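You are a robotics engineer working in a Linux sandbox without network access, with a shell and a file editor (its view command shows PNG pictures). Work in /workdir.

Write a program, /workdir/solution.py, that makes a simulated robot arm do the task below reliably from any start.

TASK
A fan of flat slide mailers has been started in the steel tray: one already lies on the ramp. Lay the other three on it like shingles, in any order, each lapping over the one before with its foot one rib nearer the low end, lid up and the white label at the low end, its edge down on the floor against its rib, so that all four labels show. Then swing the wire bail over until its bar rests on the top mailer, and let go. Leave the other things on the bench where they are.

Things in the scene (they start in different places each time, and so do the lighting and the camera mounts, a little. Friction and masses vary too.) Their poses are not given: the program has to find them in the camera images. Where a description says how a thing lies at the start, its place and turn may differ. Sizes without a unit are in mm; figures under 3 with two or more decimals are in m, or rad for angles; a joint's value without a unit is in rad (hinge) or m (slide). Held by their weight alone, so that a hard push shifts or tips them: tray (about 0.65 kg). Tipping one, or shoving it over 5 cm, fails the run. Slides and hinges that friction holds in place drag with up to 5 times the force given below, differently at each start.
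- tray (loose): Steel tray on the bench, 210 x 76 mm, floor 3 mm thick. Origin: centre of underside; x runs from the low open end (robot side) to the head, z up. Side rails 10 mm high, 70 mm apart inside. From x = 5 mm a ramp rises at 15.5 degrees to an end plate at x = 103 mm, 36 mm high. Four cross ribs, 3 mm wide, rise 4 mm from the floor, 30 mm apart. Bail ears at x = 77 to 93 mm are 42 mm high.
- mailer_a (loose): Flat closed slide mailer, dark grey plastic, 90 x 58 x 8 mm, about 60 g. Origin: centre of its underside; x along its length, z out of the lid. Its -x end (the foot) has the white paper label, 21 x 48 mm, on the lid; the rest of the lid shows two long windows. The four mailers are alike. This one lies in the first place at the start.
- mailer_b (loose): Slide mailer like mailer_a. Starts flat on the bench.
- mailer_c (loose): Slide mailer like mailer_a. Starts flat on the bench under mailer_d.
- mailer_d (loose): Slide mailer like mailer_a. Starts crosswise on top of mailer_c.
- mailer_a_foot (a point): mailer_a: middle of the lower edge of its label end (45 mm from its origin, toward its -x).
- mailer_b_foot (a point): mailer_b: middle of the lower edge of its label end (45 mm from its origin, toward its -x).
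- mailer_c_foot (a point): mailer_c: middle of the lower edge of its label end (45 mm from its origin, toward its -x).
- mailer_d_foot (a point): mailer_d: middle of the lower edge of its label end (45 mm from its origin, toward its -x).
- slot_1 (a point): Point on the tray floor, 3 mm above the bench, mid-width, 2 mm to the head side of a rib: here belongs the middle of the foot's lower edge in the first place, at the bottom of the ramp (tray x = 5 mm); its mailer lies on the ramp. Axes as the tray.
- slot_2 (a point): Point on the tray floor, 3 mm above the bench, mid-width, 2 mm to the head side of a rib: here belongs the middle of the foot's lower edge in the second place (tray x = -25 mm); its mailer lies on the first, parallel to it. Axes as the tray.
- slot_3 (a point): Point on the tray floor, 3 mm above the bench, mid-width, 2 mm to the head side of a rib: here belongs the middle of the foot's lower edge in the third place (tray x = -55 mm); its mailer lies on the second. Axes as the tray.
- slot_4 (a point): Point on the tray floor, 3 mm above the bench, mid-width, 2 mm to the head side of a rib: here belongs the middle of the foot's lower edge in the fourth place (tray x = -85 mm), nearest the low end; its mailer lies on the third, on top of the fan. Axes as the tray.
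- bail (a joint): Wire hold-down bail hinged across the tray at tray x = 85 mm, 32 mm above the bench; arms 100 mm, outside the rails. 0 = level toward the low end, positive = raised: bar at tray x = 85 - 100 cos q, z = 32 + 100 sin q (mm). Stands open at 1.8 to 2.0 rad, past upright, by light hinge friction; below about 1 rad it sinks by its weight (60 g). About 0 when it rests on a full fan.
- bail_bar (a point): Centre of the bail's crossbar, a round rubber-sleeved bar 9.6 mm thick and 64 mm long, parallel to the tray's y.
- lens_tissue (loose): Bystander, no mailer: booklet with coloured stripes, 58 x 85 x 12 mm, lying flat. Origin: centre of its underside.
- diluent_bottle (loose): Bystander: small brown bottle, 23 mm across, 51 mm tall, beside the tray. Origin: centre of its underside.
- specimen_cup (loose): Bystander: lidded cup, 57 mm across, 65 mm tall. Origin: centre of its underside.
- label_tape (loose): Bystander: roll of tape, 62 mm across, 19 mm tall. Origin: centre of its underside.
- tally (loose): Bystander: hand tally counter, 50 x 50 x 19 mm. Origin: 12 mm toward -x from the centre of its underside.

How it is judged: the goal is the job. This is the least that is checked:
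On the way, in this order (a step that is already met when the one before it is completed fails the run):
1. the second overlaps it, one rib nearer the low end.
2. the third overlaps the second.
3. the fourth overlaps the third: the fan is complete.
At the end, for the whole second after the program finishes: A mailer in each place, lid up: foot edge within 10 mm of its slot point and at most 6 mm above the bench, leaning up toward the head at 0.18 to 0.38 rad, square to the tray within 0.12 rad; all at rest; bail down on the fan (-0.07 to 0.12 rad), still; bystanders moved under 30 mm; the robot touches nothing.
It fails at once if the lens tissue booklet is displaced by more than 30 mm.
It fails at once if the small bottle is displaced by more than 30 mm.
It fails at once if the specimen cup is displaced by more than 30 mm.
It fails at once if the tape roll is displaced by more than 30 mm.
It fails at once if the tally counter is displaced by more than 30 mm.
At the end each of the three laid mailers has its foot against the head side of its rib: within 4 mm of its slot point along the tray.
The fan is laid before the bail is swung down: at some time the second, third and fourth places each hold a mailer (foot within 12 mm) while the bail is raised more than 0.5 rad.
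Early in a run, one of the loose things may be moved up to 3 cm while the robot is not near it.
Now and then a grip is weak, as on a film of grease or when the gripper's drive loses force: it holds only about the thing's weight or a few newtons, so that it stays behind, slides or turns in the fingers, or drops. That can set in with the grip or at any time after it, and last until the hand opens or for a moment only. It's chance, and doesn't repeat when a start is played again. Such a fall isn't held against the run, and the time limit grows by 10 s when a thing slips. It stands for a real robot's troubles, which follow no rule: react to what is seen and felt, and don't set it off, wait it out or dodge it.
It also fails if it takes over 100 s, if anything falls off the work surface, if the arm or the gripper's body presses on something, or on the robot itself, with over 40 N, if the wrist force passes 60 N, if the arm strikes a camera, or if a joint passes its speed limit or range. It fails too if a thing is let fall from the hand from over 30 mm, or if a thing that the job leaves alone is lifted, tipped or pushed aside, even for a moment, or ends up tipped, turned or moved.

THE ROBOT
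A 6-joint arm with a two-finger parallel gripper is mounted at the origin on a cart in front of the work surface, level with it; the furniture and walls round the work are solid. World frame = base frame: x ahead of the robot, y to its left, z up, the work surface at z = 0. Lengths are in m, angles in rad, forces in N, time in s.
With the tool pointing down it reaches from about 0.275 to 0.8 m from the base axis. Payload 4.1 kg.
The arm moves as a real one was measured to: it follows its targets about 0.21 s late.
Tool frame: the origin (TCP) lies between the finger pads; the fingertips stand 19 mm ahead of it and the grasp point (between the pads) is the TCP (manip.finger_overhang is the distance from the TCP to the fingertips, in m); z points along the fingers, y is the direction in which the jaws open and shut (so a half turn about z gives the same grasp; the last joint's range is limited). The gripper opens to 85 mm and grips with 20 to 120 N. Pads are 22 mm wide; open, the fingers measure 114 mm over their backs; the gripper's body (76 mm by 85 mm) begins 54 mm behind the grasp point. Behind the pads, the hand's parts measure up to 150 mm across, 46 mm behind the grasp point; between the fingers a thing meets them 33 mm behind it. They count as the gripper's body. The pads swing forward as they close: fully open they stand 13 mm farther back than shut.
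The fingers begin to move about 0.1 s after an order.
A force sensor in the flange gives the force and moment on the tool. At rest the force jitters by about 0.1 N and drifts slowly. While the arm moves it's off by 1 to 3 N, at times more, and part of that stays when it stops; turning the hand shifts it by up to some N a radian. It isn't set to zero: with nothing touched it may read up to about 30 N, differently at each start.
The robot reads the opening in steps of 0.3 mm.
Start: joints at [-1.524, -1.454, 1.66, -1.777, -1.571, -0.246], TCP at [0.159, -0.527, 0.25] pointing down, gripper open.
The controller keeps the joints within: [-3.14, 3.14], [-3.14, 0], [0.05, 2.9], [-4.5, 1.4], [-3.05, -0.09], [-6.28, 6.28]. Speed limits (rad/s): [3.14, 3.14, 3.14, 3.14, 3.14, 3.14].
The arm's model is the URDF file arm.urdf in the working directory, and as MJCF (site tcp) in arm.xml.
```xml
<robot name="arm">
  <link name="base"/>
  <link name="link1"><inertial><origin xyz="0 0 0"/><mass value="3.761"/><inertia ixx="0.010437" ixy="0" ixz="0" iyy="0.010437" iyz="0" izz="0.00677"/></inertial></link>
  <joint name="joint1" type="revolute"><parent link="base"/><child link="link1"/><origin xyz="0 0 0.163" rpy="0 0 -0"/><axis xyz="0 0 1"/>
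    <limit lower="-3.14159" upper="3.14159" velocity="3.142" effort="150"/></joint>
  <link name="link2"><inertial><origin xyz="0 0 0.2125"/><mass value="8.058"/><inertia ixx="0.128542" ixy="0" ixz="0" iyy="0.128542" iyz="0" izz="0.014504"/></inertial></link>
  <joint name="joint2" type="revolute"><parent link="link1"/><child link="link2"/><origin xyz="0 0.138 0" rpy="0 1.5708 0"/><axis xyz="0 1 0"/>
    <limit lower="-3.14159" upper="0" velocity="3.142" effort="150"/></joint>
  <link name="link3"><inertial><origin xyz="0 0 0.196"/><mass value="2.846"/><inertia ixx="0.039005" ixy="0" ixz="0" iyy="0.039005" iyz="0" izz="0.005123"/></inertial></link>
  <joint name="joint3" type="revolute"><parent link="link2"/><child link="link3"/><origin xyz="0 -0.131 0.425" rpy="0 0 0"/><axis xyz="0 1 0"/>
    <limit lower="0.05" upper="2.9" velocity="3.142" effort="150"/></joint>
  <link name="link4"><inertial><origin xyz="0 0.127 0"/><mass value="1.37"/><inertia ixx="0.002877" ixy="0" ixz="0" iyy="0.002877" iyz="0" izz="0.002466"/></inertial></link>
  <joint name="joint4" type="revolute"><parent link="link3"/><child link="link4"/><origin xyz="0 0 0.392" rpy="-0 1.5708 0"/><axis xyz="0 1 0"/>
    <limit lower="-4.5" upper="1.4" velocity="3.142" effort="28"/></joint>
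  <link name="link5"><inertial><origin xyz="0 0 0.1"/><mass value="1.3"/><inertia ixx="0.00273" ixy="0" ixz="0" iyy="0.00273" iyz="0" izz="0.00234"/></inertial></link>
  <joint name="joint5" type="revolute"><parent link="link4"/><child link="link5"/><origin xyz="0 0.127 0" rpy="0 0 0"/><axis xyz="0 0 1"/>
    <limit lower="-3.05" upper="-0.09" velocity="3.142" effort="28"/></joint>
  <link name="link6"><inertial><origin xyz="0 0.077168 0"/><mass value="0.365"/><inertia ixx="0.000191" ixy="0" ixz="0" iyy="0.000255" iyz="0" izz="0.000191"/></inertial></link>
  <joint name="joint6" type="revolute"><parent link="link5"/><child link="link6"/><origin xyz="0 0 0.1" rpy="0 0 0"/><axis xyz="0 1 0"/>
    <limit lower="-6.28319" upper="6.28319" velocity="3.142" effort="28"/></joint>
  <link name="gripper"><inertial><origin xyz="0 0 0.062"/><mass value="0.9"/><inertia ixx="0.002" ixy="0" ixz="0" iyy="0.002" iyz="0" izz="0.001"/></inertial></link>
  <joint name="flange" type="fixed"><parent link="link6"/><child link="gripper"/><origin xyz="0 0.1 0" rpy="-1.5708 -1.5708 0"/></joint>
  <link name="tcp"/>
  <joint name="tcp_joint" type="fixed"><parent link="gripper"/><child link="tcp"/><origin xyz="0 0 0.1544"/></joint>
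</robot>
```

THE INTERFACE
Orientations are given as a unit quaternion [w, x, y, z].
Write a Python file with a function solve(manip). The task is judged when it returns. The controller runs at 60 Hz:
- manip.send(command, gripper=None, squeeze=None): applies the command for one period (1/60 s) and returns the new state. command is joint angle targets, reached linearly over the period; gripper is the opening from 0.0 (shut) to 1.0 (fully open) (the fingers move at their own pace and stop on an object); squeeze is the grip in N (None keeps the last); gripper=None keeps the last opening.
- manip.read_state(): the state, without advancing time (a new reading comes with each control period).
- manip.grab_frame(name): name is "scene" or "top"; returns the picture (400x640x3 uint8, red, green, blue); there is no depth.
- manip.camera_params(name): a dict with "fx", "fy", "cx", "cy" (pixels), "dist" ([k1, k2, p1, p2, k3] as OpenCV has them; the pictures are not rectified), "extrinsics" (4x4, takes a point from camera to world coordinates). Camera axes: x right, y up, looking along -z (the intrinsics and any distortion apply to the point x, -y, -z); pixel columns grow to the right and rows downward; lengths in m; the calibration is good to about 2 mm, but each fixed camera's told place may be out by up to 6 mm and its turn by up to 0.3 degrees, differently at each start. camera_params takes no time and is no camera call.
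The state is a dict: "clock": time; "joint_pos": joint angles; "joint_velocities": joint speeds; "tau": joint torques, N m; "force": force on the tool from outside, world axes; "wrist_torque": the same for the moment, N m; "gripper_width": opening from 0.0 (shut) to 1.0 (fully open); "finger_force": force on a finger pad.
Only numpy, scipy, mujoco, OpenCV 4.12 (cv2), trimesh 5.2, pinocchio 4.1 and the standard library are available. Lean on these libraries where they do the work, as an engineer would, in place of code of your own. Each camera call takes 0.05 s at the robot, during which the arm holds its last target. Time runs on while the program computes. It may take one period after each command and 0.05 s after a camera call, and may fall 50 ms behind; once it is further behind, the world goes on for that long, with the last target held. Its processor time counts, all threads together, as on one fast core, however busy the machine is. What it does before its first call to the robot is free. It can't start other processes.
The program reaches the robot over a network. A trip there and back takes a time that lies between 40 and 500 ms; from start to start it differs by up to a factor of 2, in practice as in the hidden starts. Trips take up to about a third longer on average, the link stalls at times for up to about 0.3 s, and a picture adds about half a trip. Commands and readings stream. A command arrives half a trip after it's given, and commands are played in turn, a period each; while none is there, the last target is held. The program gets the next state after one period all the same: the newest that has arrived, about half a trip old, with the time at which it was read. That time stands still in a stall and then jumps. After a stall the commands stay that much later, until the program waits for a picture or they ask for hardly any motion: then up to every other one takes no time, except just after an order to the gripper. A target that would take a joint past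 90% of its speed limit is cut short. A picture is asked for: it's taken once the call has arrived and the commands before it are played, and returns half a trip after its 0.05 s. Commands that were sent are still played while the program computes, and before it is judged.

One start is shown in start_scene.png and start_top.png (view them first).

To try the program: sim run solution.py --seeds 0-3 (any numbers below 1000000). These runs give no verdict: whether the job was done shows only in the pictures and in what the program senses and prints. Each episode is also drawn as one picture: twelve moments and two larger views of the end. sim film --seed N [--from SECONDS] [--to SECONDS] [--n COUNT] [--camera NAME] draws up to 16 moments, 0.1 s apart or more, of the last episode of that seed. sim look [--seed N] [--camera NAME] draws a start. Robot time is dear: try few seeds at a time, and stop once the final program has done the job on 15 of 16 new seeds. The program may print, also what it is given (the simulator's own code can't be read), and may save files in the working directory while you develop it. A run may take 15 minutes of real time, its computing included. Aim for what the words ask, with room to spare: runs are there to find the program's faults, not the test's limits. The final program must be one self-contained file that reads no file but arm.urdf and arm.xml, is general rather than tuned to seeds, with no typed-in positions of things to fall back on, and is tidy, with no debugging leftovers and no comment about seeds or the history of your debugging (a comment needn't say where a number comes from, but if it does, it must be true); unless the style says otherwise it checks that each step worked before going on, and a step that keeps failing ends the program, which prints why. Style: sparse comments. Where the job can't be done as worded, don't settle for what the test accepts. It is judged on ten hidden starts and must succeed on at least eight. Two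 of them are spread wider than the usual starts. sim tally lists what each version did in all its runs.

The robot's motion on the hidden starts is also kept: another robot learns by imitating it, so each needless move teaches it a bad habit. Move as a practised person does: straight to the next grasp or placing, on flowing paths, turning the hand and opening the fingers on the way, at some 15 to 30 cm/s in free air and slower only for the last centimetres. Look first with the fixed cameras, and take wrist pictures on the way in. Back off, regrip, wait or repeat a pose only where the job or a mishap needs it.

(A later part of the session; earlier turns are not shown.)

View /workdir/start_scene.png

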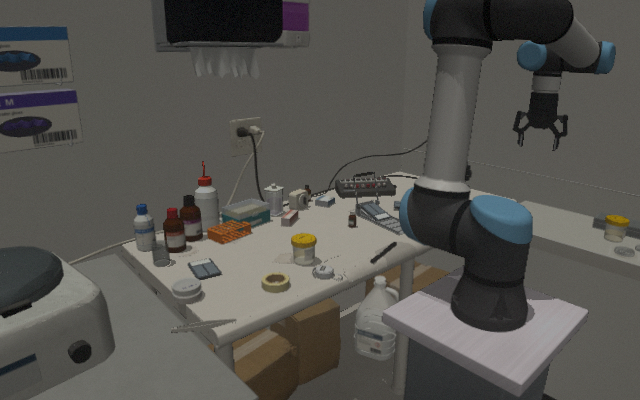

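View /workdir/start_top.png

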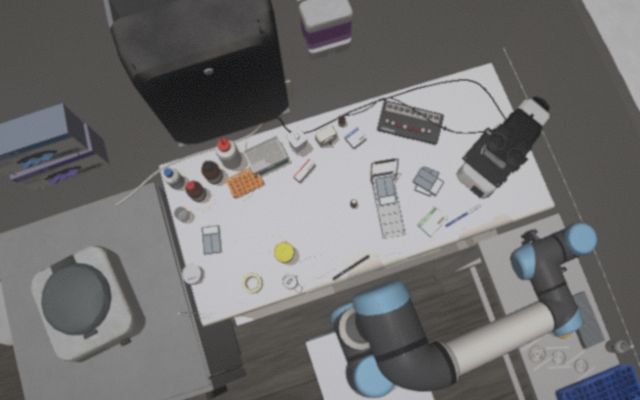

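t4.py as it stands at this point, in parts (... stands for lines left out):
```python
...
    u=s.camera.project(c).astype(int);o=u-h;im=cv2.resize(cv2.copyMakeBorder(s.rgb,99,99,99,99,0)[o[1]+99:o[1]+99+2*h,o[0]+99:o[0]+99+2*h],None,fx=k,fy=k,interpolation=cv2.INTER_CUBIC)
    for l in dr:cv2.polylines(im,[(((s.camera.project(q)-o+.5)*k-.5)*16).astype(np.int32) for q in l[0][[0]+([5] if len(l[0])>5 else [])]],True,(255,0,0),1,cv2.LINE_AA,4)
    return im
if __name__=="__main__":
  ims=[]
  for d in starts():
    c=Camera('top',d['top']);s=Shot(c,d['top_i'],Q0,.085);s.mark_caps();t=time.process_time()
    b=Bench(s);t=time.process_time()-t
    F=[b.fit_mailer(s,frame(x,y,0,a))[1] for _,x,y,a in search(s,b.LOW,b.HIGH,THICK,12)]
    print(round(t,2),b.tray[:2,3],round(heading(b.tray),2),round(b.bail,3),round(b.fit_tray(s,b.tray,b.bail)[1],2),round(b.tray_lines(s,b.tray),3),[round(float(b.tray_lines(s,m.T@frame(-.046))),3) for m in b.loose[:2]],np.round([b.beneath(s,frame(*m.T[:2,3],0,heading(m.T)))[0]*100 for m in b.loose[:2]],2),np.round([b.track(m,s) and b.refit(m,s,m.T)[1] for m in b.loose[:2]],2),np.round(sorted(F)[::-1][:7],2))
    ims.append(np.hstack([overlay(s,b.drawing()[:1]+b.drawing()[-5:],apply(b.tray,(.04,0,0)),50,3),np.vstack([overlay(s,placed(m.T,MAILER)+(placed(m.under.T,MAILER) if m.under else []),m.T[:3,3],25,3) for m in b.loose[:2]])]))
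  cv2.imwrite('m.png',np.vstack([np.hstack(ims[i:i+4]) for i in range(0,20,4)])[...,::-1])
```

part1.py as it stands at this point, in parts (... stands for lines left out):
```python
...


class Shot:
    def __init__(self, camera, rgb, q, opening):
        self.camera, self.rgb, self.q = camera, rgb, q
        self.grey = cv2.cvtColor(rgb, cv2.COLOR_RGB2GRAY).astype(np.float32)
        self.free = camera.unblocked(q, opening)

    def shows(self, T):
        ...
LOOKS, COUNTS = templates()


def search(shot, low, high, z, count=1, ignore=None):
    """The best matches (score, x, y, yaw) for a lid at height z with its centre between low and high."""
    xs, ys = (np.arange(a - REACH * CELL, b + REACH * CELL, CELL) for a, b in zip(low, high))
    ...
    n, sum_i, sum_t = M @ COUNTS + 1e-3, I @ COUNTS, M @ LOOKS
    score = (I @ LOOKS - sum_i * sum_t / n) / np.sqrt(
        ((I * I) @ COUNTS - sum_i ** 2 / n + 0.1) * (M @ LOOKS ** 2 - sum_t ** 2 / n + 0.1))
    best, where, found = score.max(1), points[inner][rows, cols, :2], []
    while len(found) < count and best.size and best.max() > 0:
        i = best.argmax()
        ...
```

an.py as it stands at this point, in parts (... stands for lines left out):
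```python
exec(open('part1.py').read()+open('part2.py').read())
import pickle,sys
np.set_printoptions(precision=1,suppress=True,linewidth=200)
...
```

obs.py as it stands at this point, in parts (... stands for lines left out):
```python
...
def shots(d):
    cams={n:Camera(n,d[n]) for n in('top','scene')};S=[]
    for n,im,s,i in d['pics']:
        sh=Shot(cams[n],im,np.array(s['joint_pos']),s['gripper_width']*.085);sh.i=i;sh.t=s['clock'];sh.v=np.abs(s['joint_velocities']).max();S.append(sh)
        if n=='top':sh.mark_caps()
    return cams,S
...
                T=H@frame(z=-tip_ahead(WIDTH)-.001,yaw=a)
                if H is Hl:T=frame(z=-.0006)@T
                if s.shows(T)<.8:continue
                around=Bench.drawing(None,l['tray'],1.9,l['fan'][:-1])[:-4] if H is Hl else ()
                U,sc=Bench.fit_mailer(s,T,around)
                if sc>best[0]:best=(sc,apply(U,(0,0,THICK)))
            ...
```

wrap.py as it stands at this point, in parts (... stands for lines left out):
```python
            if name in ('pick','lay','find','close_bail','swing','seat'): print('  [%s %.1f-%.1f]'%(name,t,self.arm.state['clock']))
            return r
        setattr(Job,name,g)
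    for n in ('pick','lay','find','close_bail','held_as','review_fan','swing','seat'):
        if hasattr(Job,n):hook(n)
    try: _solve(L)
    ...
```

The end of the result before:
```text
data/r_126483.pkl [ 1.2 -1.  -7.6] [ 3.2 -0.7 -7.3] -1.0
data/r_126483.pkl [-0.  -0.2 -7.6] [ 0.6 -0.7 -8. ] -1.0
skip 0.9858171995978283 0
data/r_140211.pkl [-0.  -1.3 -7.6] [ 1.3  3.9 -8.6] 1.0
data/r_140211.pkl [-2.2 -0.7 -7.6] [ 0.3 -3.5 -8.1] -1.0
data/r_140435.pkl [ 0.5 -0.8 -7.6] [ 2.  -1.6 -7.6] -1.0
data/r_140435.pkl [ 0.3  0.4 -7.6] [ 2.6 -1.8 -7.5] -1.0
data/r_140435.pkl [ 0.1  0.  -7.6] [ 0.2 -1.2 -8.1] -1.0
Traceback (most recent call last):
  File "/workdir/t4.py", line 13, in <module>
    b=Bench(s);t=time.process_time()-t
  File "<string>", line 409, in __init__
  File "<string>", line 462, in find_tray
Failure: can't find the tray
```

```bash
cd /workdir; cat > t5.py <<'E'
exec(open('t4.py').read().split('if __name__')[0])
np.set_printoptions(linewidth=200)
for d in starts():
    c=Camera('top',d['top']);s=Shot(c,d['top_i'],Q0,.085);s.mark_caps();b=Bench
    F=sorted([(b.fit_mailer(s,frame(x,y,0,a))[1],x,y) for _,x,y,a in search(s,b.LOW,b.HIGH,THICK,12)])[::-1]
    print(' | '.join('%.2f %.2f %.2f'%f for f in F[:7]))
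E
OMP_NUM_THREADS=1 python3 t5.py
```

```text
0.98 0.44 -0.25 | 0.95 0.44 0.32 | 0.78 0.31 -0.08 | 0.71 0.28 0.43 | 0.69 0.51 -0.14 | 0.64 0.75 -0.31 | 0.64 0.58 -0.14
0.97 0.42 0.20 | 0.96 0.55 0.39 | 0.94 0.54 -0.14 | 0.69 0.75 -0.31 | 0.62 0.69 0.23 | 0.62 0.68 -0.41 | 0.60 0.66 -0.45
0.98 0.46 -0.30 | 0.95 0.60 0.32 | 0.91 0.60 -0.16 | 0.77 0.54 -0.15 | 0.65 0.28 0.43 | 0.64 0.75 -0.31 | 0.62 0.68 -0.40
0.98 0.62 -0.33 | 0.97 0.43 -0.37 | 0.93 0.60 -0.16 | 0.78 0.54 -0.15 | 0.72 0.28 0.43 | 0.67 0.75 -0.31 | 0.65 0.66 -0.46
0.97 0.43 -0.34 | 0.95 0.60 -0.34 | 0.93 0.53 -0.21 | 0.84 0.46 -0.21 | 0.75 0.64 -0.01 | 0.75 0.58 -0.22 | 0.75 0.30 0.32
0.98 0.53 -0.32 | 0.96 0.39 -0.31 | 0.93 0.54 -0.15 | 0.72 0.28 0.38 | 0.72 0.54 -0.26 | 0.72 0.28 0.43 | 0.64 0.75 -0.32
0.97 0.46 -0.26 | 0.96 0.49 0.32 | 0.94 0.59 -0.18 | 0.83 0.53 -0.17 | 0.82 0.52 -0.28 | 0.79 0.31 -0.08 | 0.72 0.64 -0.01
0.99 0.48 0.32 | 0.95 0.62 -0.28 | 0.92 0.61 -0.11 | 0.76 0.30 -0.04 | 0.72 0.32 -0.07 | 0.66 0.28 0.43 | 0.64 0.66 -0.44
0.98 0.60 -0.26 | 0.96 0.44 0.19 | 0.89 0.59 -0.09 | 0.75 0.52 -0.09 | 0.69 0.28 0.43 | 0.69 0.63 -0.09 | 0.67 0.75 -0.32
0.97 0.60 -0.34 | 0.97 0.42 0.25 | 0.96 0.59 -0.12 | 0.79 0.31 -0.07 | 0.71 0.28 0.44 | 0.65 0.75 -0.31 | 0.64 0.66 -0.44
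0.98 0.50 0.32 | 0.97 0.51 -0.39 | 0.94 0.50 -0.21 | 0.89 0.44 -0.22 | 0.86 0.57 -0.39 | 0.80 0.31 -0.08 | 0.78 0.44 0.31
0.98 0.36 -0.28 | 0.95 0.38 0.26 | 0.89 0.52 -0.21 | 0.78 0.64 -0.01 | 0.72 0.30 -0.06 | 0.71 0.46 -0.20 | 0.69 0.30 -0.02
0.99 0.54 0.26 | 0.97 0.39 0.36 | 0.94 0.59 -0.18 | 0.70 0.32 -0.07 | 0.63 0.75 -0.31 | 0.62 0.70 -0.37 | 0.59 0.29 -0.09
0.98 0.42 -0.41 | 0.96 0.61 -0.27 | 0.95 0.53 -0.14 | 0.74 0.28 0.38 | 0.72 0.28 0.43 | 0.66 0.75 -0.31 | 0.62 0.66 -0.44
0.98 0.46 0.27 | 0.96 0.58 -0.31 | 0.91 0.57 -0.08 | 0.74 0.46 0.33 | 0.74 0.31 0.08 | 0.70 0.51 -0.08 | 0.67 0.75 -0.31
0.97 0.39 0.33 | 0.97 0.39 -0.36 | 0.94 0.56 -0.08 | 0.82 0.45 -0.38 | 0.79 0.50 -0.07 | 0.73 0.28 0.39 | 0.71 0.28 0.43
0.98 0.36 0.32 | 0.97 0.52 0.34 | 0.91 0.62 -0.14 | 0.77 0.55 -0.14 | 0.68 0.28 0.38 | 0.65 0.28 0.43 | 0.65 0.66 -0.14
0.98 0.39 -0.36 | 0.96 0.58 0.36 | 0.95 0.62 -0.13 | 0.82 0.56 -0.13 | 0.81 0.41 -0.30 | 0.72 0.28 0.38 | 0.66 0.28 0.43
0.98 0.56 0.25 | 0.95 0.44 0.32 | 0.95 0.56 -0.07 | 0.83 0.58 0.28 | 0.82 0.50 -0.06 | 0.80 0.54 0.20 | 0.80 0.44 0.26
0.99 0.40 0.28 | 0.97 0.52 0.19 | 0.95 0.61 -0.10 | 0.81 0.52 0.25 | 0.80 0.40 0.21 | 0.74 0.54 -0.09 | 0.69 0.28 0.43
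```

```bash
cd /workdir; python3 - <<'E'
s=open('part1.py').read()
s=s.replace("def search(shot, low, high, z, count=1, ignore=None):","def search(shot, low, high, z, count=1, ignore=None, yaw_limit=np.pi):")
s=s.replace("    best, where, found =","    score *= abs(wrap(YAWS)) <= yaw_limit\n    best, where, found =")
open('part1.py','w').write(s)
s=open('part2.py').read()
arm=s[s.index("# ---------------------------------------------------------------- the arm"):s.index("# ---------------------------------------------------------------- the job")]
open('part3.py','w').write(arm)
open('part2.py','w').write(s[:s.index("class Mailer:")]+'''class Mailer:
    """A mailer still to be laid, the picture it was last seen in and the mailer under it."""

    def __init__(self, T, shot=None, under=None):
        self.T, self.shot, self.under = T, shot, under


class Bench:
    """Where the tray, the bail and the mailers are. The fan is kept in tray coordinates."""

    LOW, HIGH = (0.28, -0.50), (0.76, 0.46)
    MATCH = 0.84

    def __init__(self, shot):
        self.fan, self.loose, self.bail = [slot_frame(0)], [], 1.9
        if not self.find_tray(shot, self.LOW, self.HIGH):
            raise Failure("can't find the tray")
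        fits = [self.fit_mailer(shot, frame(x, y, 0, yaw))
                for _, x, y, yaw in search(shot, self.LOW, self.HIGH, THICK, 10)]
        lids = [T for T, score in sorted(fits, key=lambda f: -f[1])
                if score > self.MATCH and not self.near_tray(T[:3, 3], 0.02)]
        lids = [T for i, T in enumerate(lids) if all(distance(T, U) > 0.07 for U in lids[:i])][:2]
        if len(lids) < 2:
            raise Failure("can't find the single mailer and the crossed pair")
        below = [self.beneath(shot, T) for T in lids]
        pair = int(below[1][0] > below[0][0])
        lowest = Mailer(below[pair][1])
        self.loose = [Mailer(lids[1 - pair]), Mailer(lids[pair] @ frame(z=THICK), under=lowest), lowest]
        self.clutter = self.find_clutter(shot)

    # -- drawings

    def drawing(self, tray=None, fan=None):
        mailers = [layer for T in (self.fan if fan is None else fan) for layer in placed(T, MAILER)]
        return placed(self.tray if tray is None else tray, *TRAY, *mailers, *placed(bail_frame(self.bail), *BAIL))

    def solids(self, at, without=None):
        """What a mailer or a fingertip near the frame `at` could come down on."""
        layers = self.drawing()[:-len(BAIL)] if self.near_tray(at[:3, 3], 0.08) else []
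        for other in sorted(self.loose, key=lambda m: m.T[2, 3]):
            if other is not without and distance(other.T, at) < 0.13 and (not other.under or other.under is not without):
                layers += placed(other.T, MAILER)
        return layers

    def near_tray(self, points, margin):
        return (abs(apply(np.linalg.inv(self.tray), points)[..., :2]) < np.array([0.105, 0.038]) + margin).all(-1)

    def fan_top(self):
        return self.tray @ self.fan[-1]

    def next_slot(self):
        return self.tray @ slot_frame(len(self.fan))

    def on_top(self):
        return [m for m in self.loose if all(other.under is not m for other in self.loose)]

    # -- tray and bail

    def find_tray(self, shot, low, high):
        """Find the tray by the first mailer, with the rails and the end plate round it."""
        trays = [frame(x, y, 0, yaw) @ frame(-0.046) for _, x, y, yaw in search(shot, low, high, 0.023, 10, None, 0.9)]
        trays.sort(key=lambda tray: -self.tray_lines(shot, tray)[1])
        best = 0.0
        for tray in trays[:4]:
            tray, match = self.fit_tray(shot, tray, (0.005, 0.005, 0.08))
            score = match * np.sqrt(self.tray_lines(shot, tray).prod())
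            if match > 0.55 and score > max(best, 0.08):
                self.tray, best = tray, score
        if best:
            self.find_bail(shot, np.arange(1.7, 2.11, 0.05))
        return best > 0

    @staticmethod
    def tray_lines(shot, tray):
        """How dark the fainter rail and the end plate are against the bench beside them."""
        rail = grid(np.linspace(-0.1, -0.005, 30), np.linspace(0.033, 0.048, 8), 0.005)
        plate = grid(np.linspace(0.098, 0.122, 8), np.linspace(-0.03, 0.03, 20), 0.033).transpose(1, 0, 2)
        strips = [shot.sample(shot.grey, apply(tray, strip)) for strip in (rail, rail * (1, -1, 1), plate)]
        left, right, end = (np.median(1 - grey[:5].min(0) / (grey[5:].max(0) + 1)) for grey in strips)
        return np.maximum((min(left, right), end), 0)

    @staticmethod
    def tray_outline(tray):
        return placed(tray, TRAY[0], *placed(slot_frame(0), MAILER))

    def fit_tray(self, shot, tray, spread):
        x, score = fit(shot, lambda p: self.drawing(tray @ frame(*p[:2], 0, p[2])), (0, 0, 0), spread,
                       self.tray_outline(tray))
        return tray @ frame(*x[:2], 0, x[2]), score

    def find_bail(self, shot, angles):
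        """Pick the angle at which the dark bar stands out most, then refine it."""
        strip = grid(np.array([-0.009, 0, 0.009]), np.linspace(-0.028, 0.028, 15))
        strength = []
        for angle in angles:
            points = apply(frame(*(self.tray @ bail_frame(angle))[:3, 3], heading(self.tray)), strip)
            before, on, after = np.log(shot.sample(shot.grey, points).T + 5)
            strength.append(np.median(before + after - 2 * on) * shot.sample(shot.free, points).all())
        angle = angles[np.argmax(strength)]
        x, _ = fit(shot, lambda p: placed(self.tray @ bail_frame(p[0]), *BAIL), [angle], [0.05],
                   placed(self.tray @ bail_frame(angle), *BAIL[2:]))
        if max(strength) > 0.3:
            self.bail = x[0]
        return max(strength) > 0.3

    def measure_fan(self, shot):
        """Refit the tray and its top mailer. Returns how well that mailer matches the picture."""
        k = len(self.fan) - 1

        def top(p):
            return frame(*p[3:5]) @ slot_frame(k) @ frame(yaw=p[5])

        x, _ = fit(shot, lambda p: self.drawing(self.tray @ frame(*p[:2], 0, p[2]), self.fan[:k] + [top(p)]),
                   np.zeros(6), (0.004, 0.002, 0.015, 0.005, 0.005, 0.1), self.tray_outline(self.tray), 7)
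        self.tray, self.fan[k] = self.tray @ frame(*x[:2], 0, x[2]), top(x)
        layers = self.drawing()
        return fit(shot, lambda p: layers, [0], [1], placed(self.fan_top(), MAILER), 3)[1]

    def off_slot(self, T, k):
        """How far a mailer's foot is along and across from place k, and how much it is turned."""
        local = np.linalg.inv(self.tray) @ T
        along, across, _ = apply(local, (-LENGTH / 2, 0, 0)) - (SLOT_X[k], 0, FLOOR)
        return along, across, heading(local)

    # -- loose things

    @staticmethod
    def fit_mailer(shot, T, around=()):
        x, score = fit(shot, lambda p: [*around, *placed(frame(*p[:2]) @ T @ frame(yaw=p[2]), MAILER)],
                       (0, 0, 0), (0.01, 0.01, 0.2), placed(T, MAILER))
        return frame(*x[:2]) @ T @ frame(yaw=x[2]), score

    @staticmethod
    def beneath(shot, T):
        """How strongly a second mailer shows on both sides of the one at T, and its frame."""
        score, x, y, yaw = search(shot, T[:2, 3] - 0.02, T[:2, 3] + 0.021, THICK, ignore=T)[0]
        flanks = apply(T, grid(np.linspace(-0.04, 0.04, 20), np.r_[-0.046:-0.037:0.002, 0.038:0.047:0.002], THICK))
        fine = abs(shot.sample(shot.grey - cv2.GaussianBlur(shot.grey, (0, 0), 2), flanks))
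        return score * np.sqrt(fine.reshape(2, -1).mean(1).prod()), frame(x, y, 0, yaw)

    def refit(self, mailer, shot, T):
        """Fit a loose mailer whose lid shows about at T, resting on what is under it."""
        solids = self.solids(T, mailer)
        for _ in range(3):
            pixel, height = shot.camera.project(apply(T, (0, 0, THICK))), T[2, 3]
            rest = resting(*T[:2, 3], heading(T), solids)
            lid = apply(rest, (0, 0, THICK))
            T, score = self.fit_mailer(shot, frame(*shot.camera.locate(pixel, lid[2]) - lid) @ rest, solids)
            if abs(T[2, 3] - height) < 0.001:
                break
        return T, score

    def track(self, mailer, shot, reach=0.04):
        """Find a loose mailer again within reach of where it was."""
        was, lower, best = mailer.T, mailer.under, self.MATCH
        taken = [m.T for m in self.loose if m is not mailer] + [self.tray @ T for T in self.fan]
        low, high = np.maximum(was[:2, 3] - reach, self.LOW), np.minimum(was[:2, 3] + reach, self.HIGH)
        found = search(shot, low, high, was[2, 3] + THICK, min(1 + int(reach / 0.03), 10))
        if lower and found and np.linalg.norm(found[0][1:3] - was[:2, 3]) > 0.006:
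            lower.T = self.beneath(shot, frame(*found[0][1:3], was[2, 3], found[0][3]))[1]
        for _, x, y, yaw in found:
            T = frame(x, y, was[2, 3], yaw)
            if any(distance(T, U) < 0.012 and abs(wrap(yaw - heading(U))) < 0.2 for U in taken):
                continue
            T, score = self.refit(mailer, shot, T)
            if score > best and shot.shows(T) > 0.7:
                best, mailer.T, mailer.shot = score, T, shot
            if best > 0.93:
                break
        if mailer.shot is shot and mailer.T[2, 3] > 0.003:
            near = [m for m in self.on_top() + [lower] if m and m is not mailer and distance(m.T, mailer.T) < 0.08]
            mailer.under = min(near, key=lambda m: distance(m.T, mailer.T), default=None)
        return mailer.shot is shot

    def unlike_bench(self, shot, points, darker):
        """Which points are coloured or dark, other than the tray, the mailers and the arm."""
        rgb = shot.sample(shot.rgb, points) + 1.0
        rgb /= np.median(rgb.reshape(-1, 3), 0)
        odd = (rgb.max(-1) > 1.3 * rgb.min(-1)) | (rgb.mean(-1) < darker)
        pixels, known = shot.camera.project(points).round().astype(int), 1 - shot.free
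        for quads, _, _ in self.drawing() + [placed(m.T, MAILER)[0] for m in self.loose]:
            cv2.fillConvexPoly(known, cv2.convexHull(shot.camera.project(quads).reshape(-1, 2).astype(np.int32)), 1)
        known = cv2.dilate(known, np.ones((7, 7)))
        return odd & (known[pixels[..., 1].clip(0, 399), pixels[..., 0].clip(0, 639)] == 0)

    def find_clutter(self, shot):
        """Places where something may stand too tall to pass over low."""
        points = grid(np.arange(0.33, 0.72, 0.005), np.arange(-0.42, 0.42, 0.005), 0.04)
        return points[self.unlike_bench(shot, points, 0.6)][:, :2]

    def crowded(self, mailer):
        """Whether something shows where the open fingers would pass a mailer."""
        across = np.arange(-0.12, 0.121, 0.004)
        points = apply(mailer.T, grid(np.arange(-0.024, 0.025, 0.004), across, 0.015))
        return self.unlike_bench(mailer.shot, points, 0.75)[(abs(across) > 0.04) & (abs(across) < 0.085)].sum() > 3


''')
open('part4.py','w').write('''# ---------------------------------------------------------------- the job

class Job:
    TIP_GAP = 0.001
    WIDE, NARROW, LET_GO, CAGE = 0.080, 0.070, 0.068, 0.019
    MISHAPS = 6

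    def __init__(self, manip):
        self.manip, self.arm = manip, Arm(manip)
        self.top, self.side = (Camera(name, manip.camera_params(name)) for name in ("top", "scene"))
        self.bench = self.tie = self.redo = None
        self.unchecked, self.mishaps = False, 0
        self.bench = Bench(self.look())

    def mishap(self, what):
        print(what)
        self.mishaps += 1
        if self.mishaps > self.MISHAPS:
            raise Failure(f"too many mishaps, the last: {what}")

    # -- looking

    def picture(self, camera):
        rgb = self.manip.grab_frame(camera.name)
        self.arm.state = self.manip.read_state()
        return Shot(camera, rgb, self.arm.state)

    def look(self):
        """Take a top picture, which also improves the calibration; the tray's pose follows that."""
        self.latest = self.picture(self.top)
        if self.bench:
            ends = self.top.project(apply(self.bench.tray, [(0, 0, 0.02), (0.1, 0, 0.02)]))
        self.latest.mark_caps()
        if self.bench:
            origin, head = (self.top.locate(pixel, 0.02) for pixel in ends)
            self.bench.tray = frame(*origin[:2], 0, np.arctan2(*(head - origin)[1::-1]))
        return self.latest

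    def sees(self, pose, T):
        return self.top.share_seen(self.top.unblocked(inverse(pose, self.arm.q, 10), FULL_OPEN), T)

    def look_at(self, T, toward=None, opening=WIDE):
        """Take a top picture that shows T, from the spot that adds least to the way to `toward`."""
        here = self.arm.pose
        toward = here if toward is None else toward

        def leg(spot, other):
            return np.linalg.norm(spot[:2] - other[:2])

        if here[2] < 0.06 or here[0] < Bench.LOW[0] or self.sees(here, T) < 0.95:
            spots = [np.array([T[0, 3] + r * np.cos(a), T[1, 3] + r * np.sin(a), 0.11, 0, 0, 0])
                     for r in np.arange(0.09, 0.3, 0.03) for a in np.arange(24) * np.pi / 12]
            hinge = apply(self.bench.tray, HINGE)
            spots = [p for p in spots if 0.34 < np.hypot(*p[:2]) < (0.5 if p[1] < -0.25 else 0.62)
                     and 0.2 < p[0] < 0.56 and (leg(p, hinge) > 0.12 or self.bench.bail < 0.5)]
            for spot in sorted(spots, key=lambda p: leg(p, here) + 1.3 * leg(p, toward)):
                spot[5] = here[5] + (toward[5] - here[5]) * leg(spot, here) / (leg(spot, here) + leg(spot, toward))
                if self.sees(spot, T) > 0.95:
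                    self.arm.follow(self.plan(spot), opening)
                    break
        self.arm.wait(0.3)
        return self.look()

    def find(self, mailer, reach=0.04):
        """Get a fresh sighting of a mailer on the way to it."""
        shot = self.look_at(mailer.T, self.grip_for(mailer)[0])
        if self.bench.track(mailer, shot, reach) or self.bench.track(mailer, shot, 1.0):
            return
        for side in (0.2, -0.2, 0.0):
            if self.bench.track(mailer, self.look_at(frame(0.5, side)), 1.0):
                return
        raise Failure("a mailer is out of sight or lies lid down")

    def review_fan(self, shot):
        """Update the tray from a top picture. False if the mailer laid last has to be laid again."""
        bench, k = self.bench, len(self.bench.fan) - 1
        if not self.unchecked:
            tray, match = bench.fit_tray(shot, bench.tray, (0.003, 0.003, 0.02))
            if k == 0 and (match < 0.6 or distance(tray, bench.tray) > 0.003):
                bench.find_tray(shot, bench.fan_top()[:2, 3] - 0.05, bench.fan_top()[:2, 3] + 0.05)
            elif match > 0.6:
                bench.tray = tray
            return True
        self.unchecked, felt_tray = False, bench.tray
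        match = bench.measure_fan(shot)
        last = Mailer(bench.fan_top())
        if match < bench.MATCH:
            bench.tray, laid = felt_tray, bench.fan.pop()
            last.T = bench.tray @ slot_frame(k)
            seen = bench.track(last, shot, 0.07)
            bench.fan.append(laid if seen else slot_frame(k))
            if not seen and self.felt_rib:
                return True
        along, across, turn = bench.off_slot(last.T, k)
        print(f"place {k + 1}: foot {1000 * along:+.1f} mm along, {1000 * across:+.1f} mm across, turned {turn:+.2f} rad", round(match, 2))
        seen = match >= bench.MATCH or last.shot is shot
        if seen and -0.005 < along < (0.0045 if self.felt_rib else 0.002) and abs(across) < 0.007 and abs(turn) < 0.09:
            return True
        self.mishap(f"the mailer is not in place {k + 1}")
        bench.fan.pop()
        bench.loose.append(last)
        last.shot, self.redo = None, last
        return False

    def tie_cameras(self, shot):
        """Note where the side camera sees a point of the fan that the top camera has located."""
        bench, axes, T = self.bench, self.side.pose[:3, :2], self.bench.fan_top()
        if shot.shows(T) < 0.8:
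            return
        lid = grid(np.linspace(-0.044, 0.044, 24), np.linspace(-0.028, 0.028, 12), THICK)
        label = (abs(lid[..., 0] + 0.0312) < 0.0105) & (abs(lid[..., 1]) < 0.024)
        start = max(grid(*[np.arange(-0.021, 0.022, 0.003)] * 2)[..., :2].reshape(-1, 2), key=lambda p: np.corrcoef(
            shot.sample(shot.grey, apply(T, lid) + axes @ p).ravel(), label.ravel())[0, 1])
        layers = bench.drawing()
        x, match = fit(shot, lambda p: placed(frame(*axes @ p), *layers), start, (0.005, 0.005),
                       placed(frame(*axes @ start) @ T, MAILER))
        print('tie', x, match)
        if match > 0.75:
            point = apply(T, (-0.02, 0, THICK))
            self.tie = self.top.project(point), point[2], self.side.project(point + axes @ x)

    def held_as(self, held):
        """The mailer's frame in the hand: `held`, unless the side camera shows it slid or turned."""
        if not self.tie:
            return held
        top_pixel, z, side_pixel = self.tie
        self.side.marks = [(self.top.locate(top_pixel, z), side_pixel, 0.1)]
        self.side.calibrate()
        shot = self.picture(self.side)
        T, fan = forward(shot.q) @ held, self.bench.drawing()[:-len(BAIL)]
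        if shot.shows(T) < 0.4:
            return held

        def moved(p):
            return frame(z=THICK / 2, pitch=p[2]) @ frame(p[0], 0, p[1] - THICK / 2)

        def attempt(slide, pitch):
            return fit(shot, lambda p: fan + placed(T @ moved(p), MAILER), (slide, 0, pitch), (0.005, 0.002, 0.1),
                       placed(T @ moved((slide, 0, pitch)), MAILER))

        x, match = attempt(0, 0)
        print('held', x.round(4), round(match, 2), round(shot.shows(T), 2))
        if match < 0.6:
            tries = [attempt(slide, pitch) for slide in (-0.012, 0, 0.012) for pitch in (-0.4, -0.2, 0, 0.2, 0.4)]
            x, match = max(tries, key=lambda t: t[1])
            print('held', x.round(4), round(match, 2))
        if match < 0.7 or (abs(x) < (0.004, 0.003, 0.08)).all():
            return held
        print("the mailer has moved in the fingers")
        return held @ moved(x)

    # -- moving mailers

    def plan(self, goal):
        """A route that keeps near the base while it swings in, and clear of the bail and clutter."""
        bench, start, end = self.bench, self.arm.pose[:2], goal[:2]
        middle = (start + end) / 2
        if start[0] < 0.2:
            middle = end * min(1.0, 0.42 / np.linalg.norm(end))
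        posts = apply(bench.tray, grid(np.linspace(HINGE[0], 0.13, 3), np.linspace(-0.045, 0.045, 5))).reshape(-1, 3)
        for pull in np.arange(0, 0.2, 0.02):
            bend = middle - pull * bench.tray[:2, 0]
            line = curve(start, bend, end, np.linspace(0, 1, 20)[:, None])
            room = np.linalg.norm(line[:, None] - posts[:, :2], axis=-1).min(1)
            if bench.bail < 0.5 or room.min() >= min(0.085, room[0] - 0.002, room[-1] - 0.002):
                break
        cluttered = (np.linalg.norm(line[:, None] - bench.clutter, axis=-1) < 0.075).any()
        return self.arm.route(goal, 0.105 if cluttered or bench.bail < 0.5 else 0.075, bend)

    def finger_lift(self, T, solids):
        """How much higher than T the hand must stay for its fingertips to clear the solids."""
        lift = 0.0
        for opening in np.linspace(WIDTH, self.WIDE, 6):
            across = opening / 2 + np.array([0.0005, 0.003, 0.0055, 0.008])
            tips = apply(T, grid(np.linspace(-0.012, 0.012, 13), np.r_[across, -across], -tip_ahead(opening)))
            lift = max(lift, (surface(solids, tips) + 0.0008 - tips[..., 2]).max())
        return lift

    def grip_for(self, mailer):
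        """The hand pose that takes a mailer by its long sides, and the turn from there to the tray."""
        T = mailer.T @ frame(z=tip_ahead(WIDTH) + self.TIP_GAP)
        T = T @ frame(z=self.finger_lift(T, self.bench.solids(T, mailer)))
        turn = wrap(heading(self.bench.tray) - heading(T))
        poses = [hand_pose(T, heading(T) + n * np.pi, np.pi) for n in range(-3, 4)]
        poses = [p for p in poses if max(abs(p[5] + 1), abs(p[5] + turn + 1)) < 4.6]
        return min(poses, key=lambda p: abs(p[5] - self.arm.pose[5])), turn

    def pick(self, mailer):
        """Close on a mailer, checking the fan meanwhile. Returns its frame in the hand and the turn."""
        arm, bench = self.arm, self.bench
        if mailer.shot is not self.latest:
            self.find(mailer)
        pose, turn = self.grip_for(mailer)
        arm.follow(self.plan(pose), self.NARROW if bench.crowded(mailer) else self.WIDE)
        arm.wait(0.3)
        arm.opening = WIDTH - 0.005
        arm.wait(0.1)
        shot, fan_good = self.look(), True
        if shot.shows(bench.fan_top()) > 0.6 and not bench.near_tray(mailer.T[:3, 3], 0.03):
            side_shot = None if self.tie else self.picture(self.side)
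            fan_good = self.review_fan(shot)
            if fan_good and side_shot:
                self.tie_cameras(side_shot)
        arm.wait(1.0, lambda: arm.lost_grip() or arm.width < WIDTH + 0.002 and arm.state["finger_force"] > 10)
        if fan_good and abs(arm.width - WIDTH) < 0.003:
            bench.loose.remove(mailer)
            return np.linalg.inv(hand_frame(pose)) @ mailer.T, turn
        arm.opening = self.WIDE
        arm.wait(0.2)
        mailer.shot = None
        if fan_good:
            self.redo = mailer
            self.mishap("the grip missed")
        return None

    def lay(self, held, turn):
        """Carry the mailer over and slide it down the fan to its rib. False if it fell."""
        arm, bench = self.arm, self.bench
        slot, yaw = bench.next_slot(), arm.pose[5] + turn

        def pose_at(up_slope, above):
            T = slot @ frame(up_slope, 0, above) @ np.linalg.inv(held)
            return hand_pose(frame(z=self.finger_lift(T, placed(bench.tray, *RAILS))) @ T, yaw)

        if not arm.follow(self.plan(pose_at(0.012, 0.014)), alarm=arm.lost_grip):
            return False
        arm.wait(0.35)
        held = self.held_as(held)
        if arm.lost_grip():
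            return False
        start, near, seated = arm.pose, pose_at(0.008, 0.0007), pose_at(0, 0.0007)
        forth, t = np.r_[-bench.tray[:3, 0], 0, 0, 0], ticks(0.95)
        arm.follow(start + (near - start) * ease(t, 0, 0.45) + (seated - near) * ease(t, 0.3, 0.55)
                   + 0.002 * forth * ease(t, 0.5, 0.45))
        self.felt_rib = self.feel_for_rib(forth, slot[:3, 2], start[2] - 0.003)
        if arm.lost_grip():
            return False
        if self.felt_rib:
            along = bench.off_slot(hand_frame(arm.pose) @ held, len(bench.fan))[0]
            bench.tray = bench.tray @ frame(along + 0.001)
        bench.fan.append(slot_frame(len(bench.fan)))
        self.unchecked, arm.opening = True, self.LET_GO
        arm.wait(0.1 if bench.loose else 0.2)
        if bench.loose:
            shot = self.look()
            for mailer in bench.on_top():
                if shot.shows(mailer.T) > 0.85:
                    bench.track(mailer, shot)
        return True

    def feel_for_rib(self, forth, normal, from_height):
        """Edge on until the rib pushes back; ease off if the mailer is pressing on the fan."""
        arm = self.arm
        arm.wait(1.5, arm.arrived)
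        free = [s["force"] for s in arm.recent if forward(s["joint_pos"])[2, 3] > from_height][-20:]
        for _ in range(5):
            force = np.mean([s["force"] for s in arm.recent[-6:]], 0) - np.median(free, 0)
            pressing = force @ normal > 3.5
            print('feel', round(-force @ forth[:3], 2), round(force @ normal, 2))
            if arm.lost_grip() or not pressing and -force @ forth[:3] > 0.7:
                return True
            shift = np.r_[0.0007 * normal, 0, 0, 0] if pressing else 0.0015 * forth
            arm.follow(arm.pose + shift * ease(ticks(0.2), 0, 0.2))
            arm.wait(1.5, arm.arrived)
        return False

    def lay_fan(self):
        bench = self.bench
        while bench.loose:
            mailer = self.redo or min(bench.on_top(), key=lambda m: (m.shot is not self.latest, m.T[1, 3]))
            self.redo = None
            grip = self.pick(mailer)
            if grip and not self.lay(*grip):
                self.mishap("the mailer slipped out of the fingers")
                where = forward(self.arm.first_empty()["joint_pos"]) @ grip[0]
                if distance(where, mailer.T) > 0.02:
                    mailer.T, mailer.under = frame(*where[:2, 3], 0, heading(where)), None
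                mailer.shot, self.redo, self.arm.opening = None, mailer, self.LET_GO
                bench.loose.append(mailer)
                self.find(mailer, 0.1)

    # -- the bail
    # Its rubber bar won't turn in closed pads, so it is led loosely between parted fingers.

    def cage_pose(self, angle, lean, depth, aside=0.0):
        """The hand astride the bar, with the fingertips `depth` past the bar's centre."""
        T = self.bench.tray @ frame(*bail_frame(angle)[:3, 3], pitch=lean)
        return hand_pose(T @ frame(aside, 0, tip_ahead(self.CAGE) - depth, np.pi / 2), self.arm.pose[5], np.pi)

    def straddle_bar(self):
        """Come down astride the raised bar. Returns how far the hand leans to reach it."""
        arm, angle = self.arm, self.bench.bail
        lean = np.clip((np.hypot(*(self.bench.tray @ bail_frame(angle))[:2, 3]) - 0.72) / 0.27, 0, LEAN)
        start, over, goal = arm.pose, self.cage_pose(angle, lean, -0.022), self.cage_pose(angle, lean, 0.016)
        t = ticks(1.7)
        path = start + (over - start) * cruise(t, 0.25, 1.1) + (goal - over) * ease(t, 1.2, 0.5)
        path[:, 2:3] = start[2] + (over[2] - start[2]) * ease(t, 0, 0.95) + (goal[2] - over[2]) * ease(t, 1.2, 0.5)
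        arm.follow(path, 0.040)
        arm.wait(0.3)
        return lean

    def swing(self, lean):
        """Lead the bar over and let the lower finger set it down on the top mailer."""
        arm, start = self.arm, self.bench.bail
        over_lid = [(np.linalg.inv(slot_frame(3)) @ bail_frame(a))[2, 3] - THICK for a in (0, 0.2)]
        rest = np.interp(BAR_RADIUS, over_lid, (0, 0.2))
        t = ticks(2.1)
        s = cruise(t[:, 0], 0, 2.1, 0.6)
        angles = start + (rest - start) * s
        depths = np.interp(angles, (rest, 0.35, 1.2), (BAR_RADIUS - 0.002, 0.013, 0.016))
        asides = np.interp(angles, (0.5, 1.1), (self.CAGE / 2 - BAR_RADIUS - 0.0015, 0))
        leans = lean + (LEAN - lean) * np.minimum(1.3 * s, 1)
        path = np.array([self.cage_pose(*p) for p in zip(angles, leans, depths, asides)])
        arm.opening = self.CAGE
        arm.follow(path + (arm.pose - path[0]) * (1 - ease(t, 0, 0.5)))
        arm.wait(0.3)
        arm.opening, self.bench.bail = 0.034, rest
        arm.wait(0.2)

    def run(self):
        bench = self.bench
        while True:
            self.lay_fan()
            lean = self.straddle_bar()
            if not self.review_fan(self.look()):
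                self.back_off_bar(lean)
                continue
            self.swing(lean)
            shot = self.look_at(bench.fan_top(), opening=0.034)
            if not bench.find_bail(shot, np.arange(0, 2.11, 0.05)):
                raise Failure("can't see the bail after swinging it")
            print('bail', bench.bail, bench.measure_fan(shot), bench.off_slot(bench.fan_top(), 3))
            self.picture(self.side)
            if bench.bail < 0.4:
                print("the fan is laid and the bail is down")
                return
            self.mishap("the bail is still up")

    def back_off_bar(self, lean):
        arm, t = self.arm, ticks(1.1)
        start, over = arm.pose, self.cage_pose(self.bench.bail, lean, -0.025)
        back = np.r_[-0.11 * self.bench.tray[:3, 0], 0, 0, 0]
        arm.follow(start + (over - start) * ease(t, 0, 0.45) + back * ease(t, 0.35, 0.75))


def solve(manip):
    try:
        Job(manip).run()
    except Failure as reason:
        print("Stopped:", reason)
''')
s=open('part3.py').read()
s=s.replace("        self.opening = FULL_OPEN\n","        self.opening, self.recent = FULL_OPEN, []\n")
s=s.replace("self.SQUEEZE)\n","self.SQUEEZE)\n        self.recent = self.recent[-4 * RATE:] + [self.state]\n")
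s=s.replace("                self.alarmed_at = forward(self.state[\"joint_pos\"])\n","")
s=s.replace('''    def follow(''','''    def lost_grip(self):
        return self.width < WIDTH - 0.003

    def first_empty(self):
        """The reading at which the fingers last closed on nothing."""
        held = [i for i, s in enumerate(self.recent) if s["gripper_width"] * FULL_OPEN >= WIDTH - 0.003]
        return self.recent[held[-1] if held else 0]

    def follow(''')
s=s.replace("def route(self, goal, height, bend=None):","def route(self, goal, height, bend):").replace("        bend = (start[:2] + goal[:2]) / 2 if bend is None else bend\n","")
open('part3.py','w').write(s)
s=open('part1.py').read()
s=s.replace('''    def __init__(self, camera, rgb, q, opening):
        self.camera, self.rgb, self.q = camera, rgb, q
''','''    def __init__(self, camera, rgb, state):
        self.camera, self.rgb, self.q = camera, rgb, np.array(state["joint_pos"])
''').replace("camera.unblocked(q, opening)",'camera.unblocked(self.q, state["gripper_width"] * FULL_OPEN)')
open('part1.py','w').write(s)
for f in('t4.py','an.py'):
    s=open(f).read().replace("open('part1.py').read()+open('part2.py').read()","''.join(open(f'part{i}.py').read() for i in (1,2,3,4))").replace("Q0,.085","dict(joint_pos=Q0,gripper_width=1)")
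    s=s.replace("round(b.fit_tray(s,b.tray,b.bail)[1],2),round(b.tray_lines(s,b.tray),3),[round(float(b.tray_lines(s,m.T@frame(-.046))),3) for m in b.loose[:2]],","round(b.fit_tray(s,b.tray,(.003,.003,.02))[1],2),b.tray_lines(s,b.tray).round(2),").replace("[0]*100 for","[0] for").replace("np.round(sorted(F)[::-1][:7],2)","[bool(b.crowded(m)) for m in b.loose[:2]],len(b.clutter)")
    s=s.replace("    ims.append(np.hstack(","    [cv2.circle(s.rgb,tuple(u),0,(0,0,255)) for u in s.camera.project(np.c_[b.clutter,b.clutter[:,0]*0+.04]).astype(int).tolist()]\n    ims.append(np.hstack(")
    open(f,'w').write(s)
s=open('obs.py').read().replace("np.array(s['joint_pos']),s['gripper_width']*.085","s").replace("Bench.drawing(None,l['tray'],1.9,l['fan'][:-1])[:-4]","Bench.drawing(type('B',(),dict(bail=1.9)),l['tray'],l['fan'][:-1])[:-4]");open('obs.py','w').write(s)
s=open('wrap.py').read().replace("'close_bail','held_as'","'straddle_bar','held_as'");open('wrap.py','w').write(s)
E
OMP_NUM_THREADS=1 python3 t4.py
```

View /workdir/m.png

```text
0.49 [ 0.5258 -0.1363] -0.17 1.795 0.75 [0.22 0.59] [1.28 4.2 ] [0.98 0.97] [False, False] 843
0.36 [ 0.4894 -0.1334] -0.12 1.988 0.83 [0.13 0.47] [0.73 4.46] [0.97 0.97] [False, False] 812
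0.39 [ 0.5554 -0.1435] -0.26 1.901 0.85 [0.31 0.53] [1.82 7.81] [0.98 0.97] [False, True] 1062
0.37 [ 0.5485 -0.1488] -0.2 1.855 0.8 [0.27 0.62] [2.13 6.35] [0.97 0.97] [True, False] 849
0.38 [ 0.4789 -0.2106] -0.03 1.807 0.85 [0.25 0.55] [ 1.53 10.06] [0.97 0.97] [False, True] 814
0.39 [ 0.4885 -0.1391] -0.26 1.903 0.79 [0.22 0.57] [1.44 5.94] [0.98 0.98] [False, False] 835
0.36 [ 0.5449 -0.1657] -0.25 1.974 0.81 [0.25 0.48] [1.18 6.03] [0.97 0.97] [False, False] 854
0.41 [ 0.5605 -0.1011] -0.14 1.904 0.79 [0.17 0.55] [1.21 9.85] [0.98 0.95] [False, False] 877
0.39 [ 0.5367 -0.0887] 0.05 1.934 0.84 [0.21 0.61] [1.46 6.56] [0.98 0.98] [False, False] 946
0.36 [ 0.5436 -0.1186] 0.05 1.956 0.81 [0.16 0.45] [0.95 8.6 ] [0.97 0.98] [False, True] 835
0.39 [ 0.4482 -0.215 ] 0.09 1.919 0.81 [0.25 0.46] [1.31 4.94] [0.98 0.98] [False, False] 908
0.44 [ 0.4749 -0.1942] -0.27 1.829 0.83 [0.27 0.52] [2.35 4.1 ] [0.95 0.95] [True, True] 924
0.36 [ 0.5454 -0.1705] -0.27 1.903 0.79 [0.15 0.48] [0.87 4.79] [0.97 0.97] [False, True] 838
0.37 [ 0.4859 -0.123 ] -0.22 1.844 0.82 [0.19 0.59] [2.83 6.38] [0.98 0.95] [False, True] 791
0.43 [ 0.5214 -0.0722] -0.26 1.861 0.82 [0.19 0.55] [1.18 9.37] [0.98 0.98] [False, False] 813
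0.39 [ 0.5096 -0.0699] -0.23 1.884 0.8 [0.23 0.42] [3.27 5.33] [0.96 0.98] [True, False] 765
0.38 [ 0.5662 -0.1354] -0.13 1.831 0.84 [0.23 0.56] [1.69 5.36] [0.97 0.98] [True, False] 833
0.38 [ 0.5731 -0.1354] 0.13 1.852 0.89 [0.29 0.57] [ 2.12 10.33] [0.97 0.98] [False, True] 900
0.41 [ 0.5135 -0.055 ] -0.3 1.96 0.83 [0.23 0.45] [1.46 9.02] [0.96 0.96] [False, False] 830
0.38 [ 0.557  -0.0877] -0.18 1.809 0.81 [0.19 0.45] [1.15 4.49] [0.98 0.98] [False, False] 750
```

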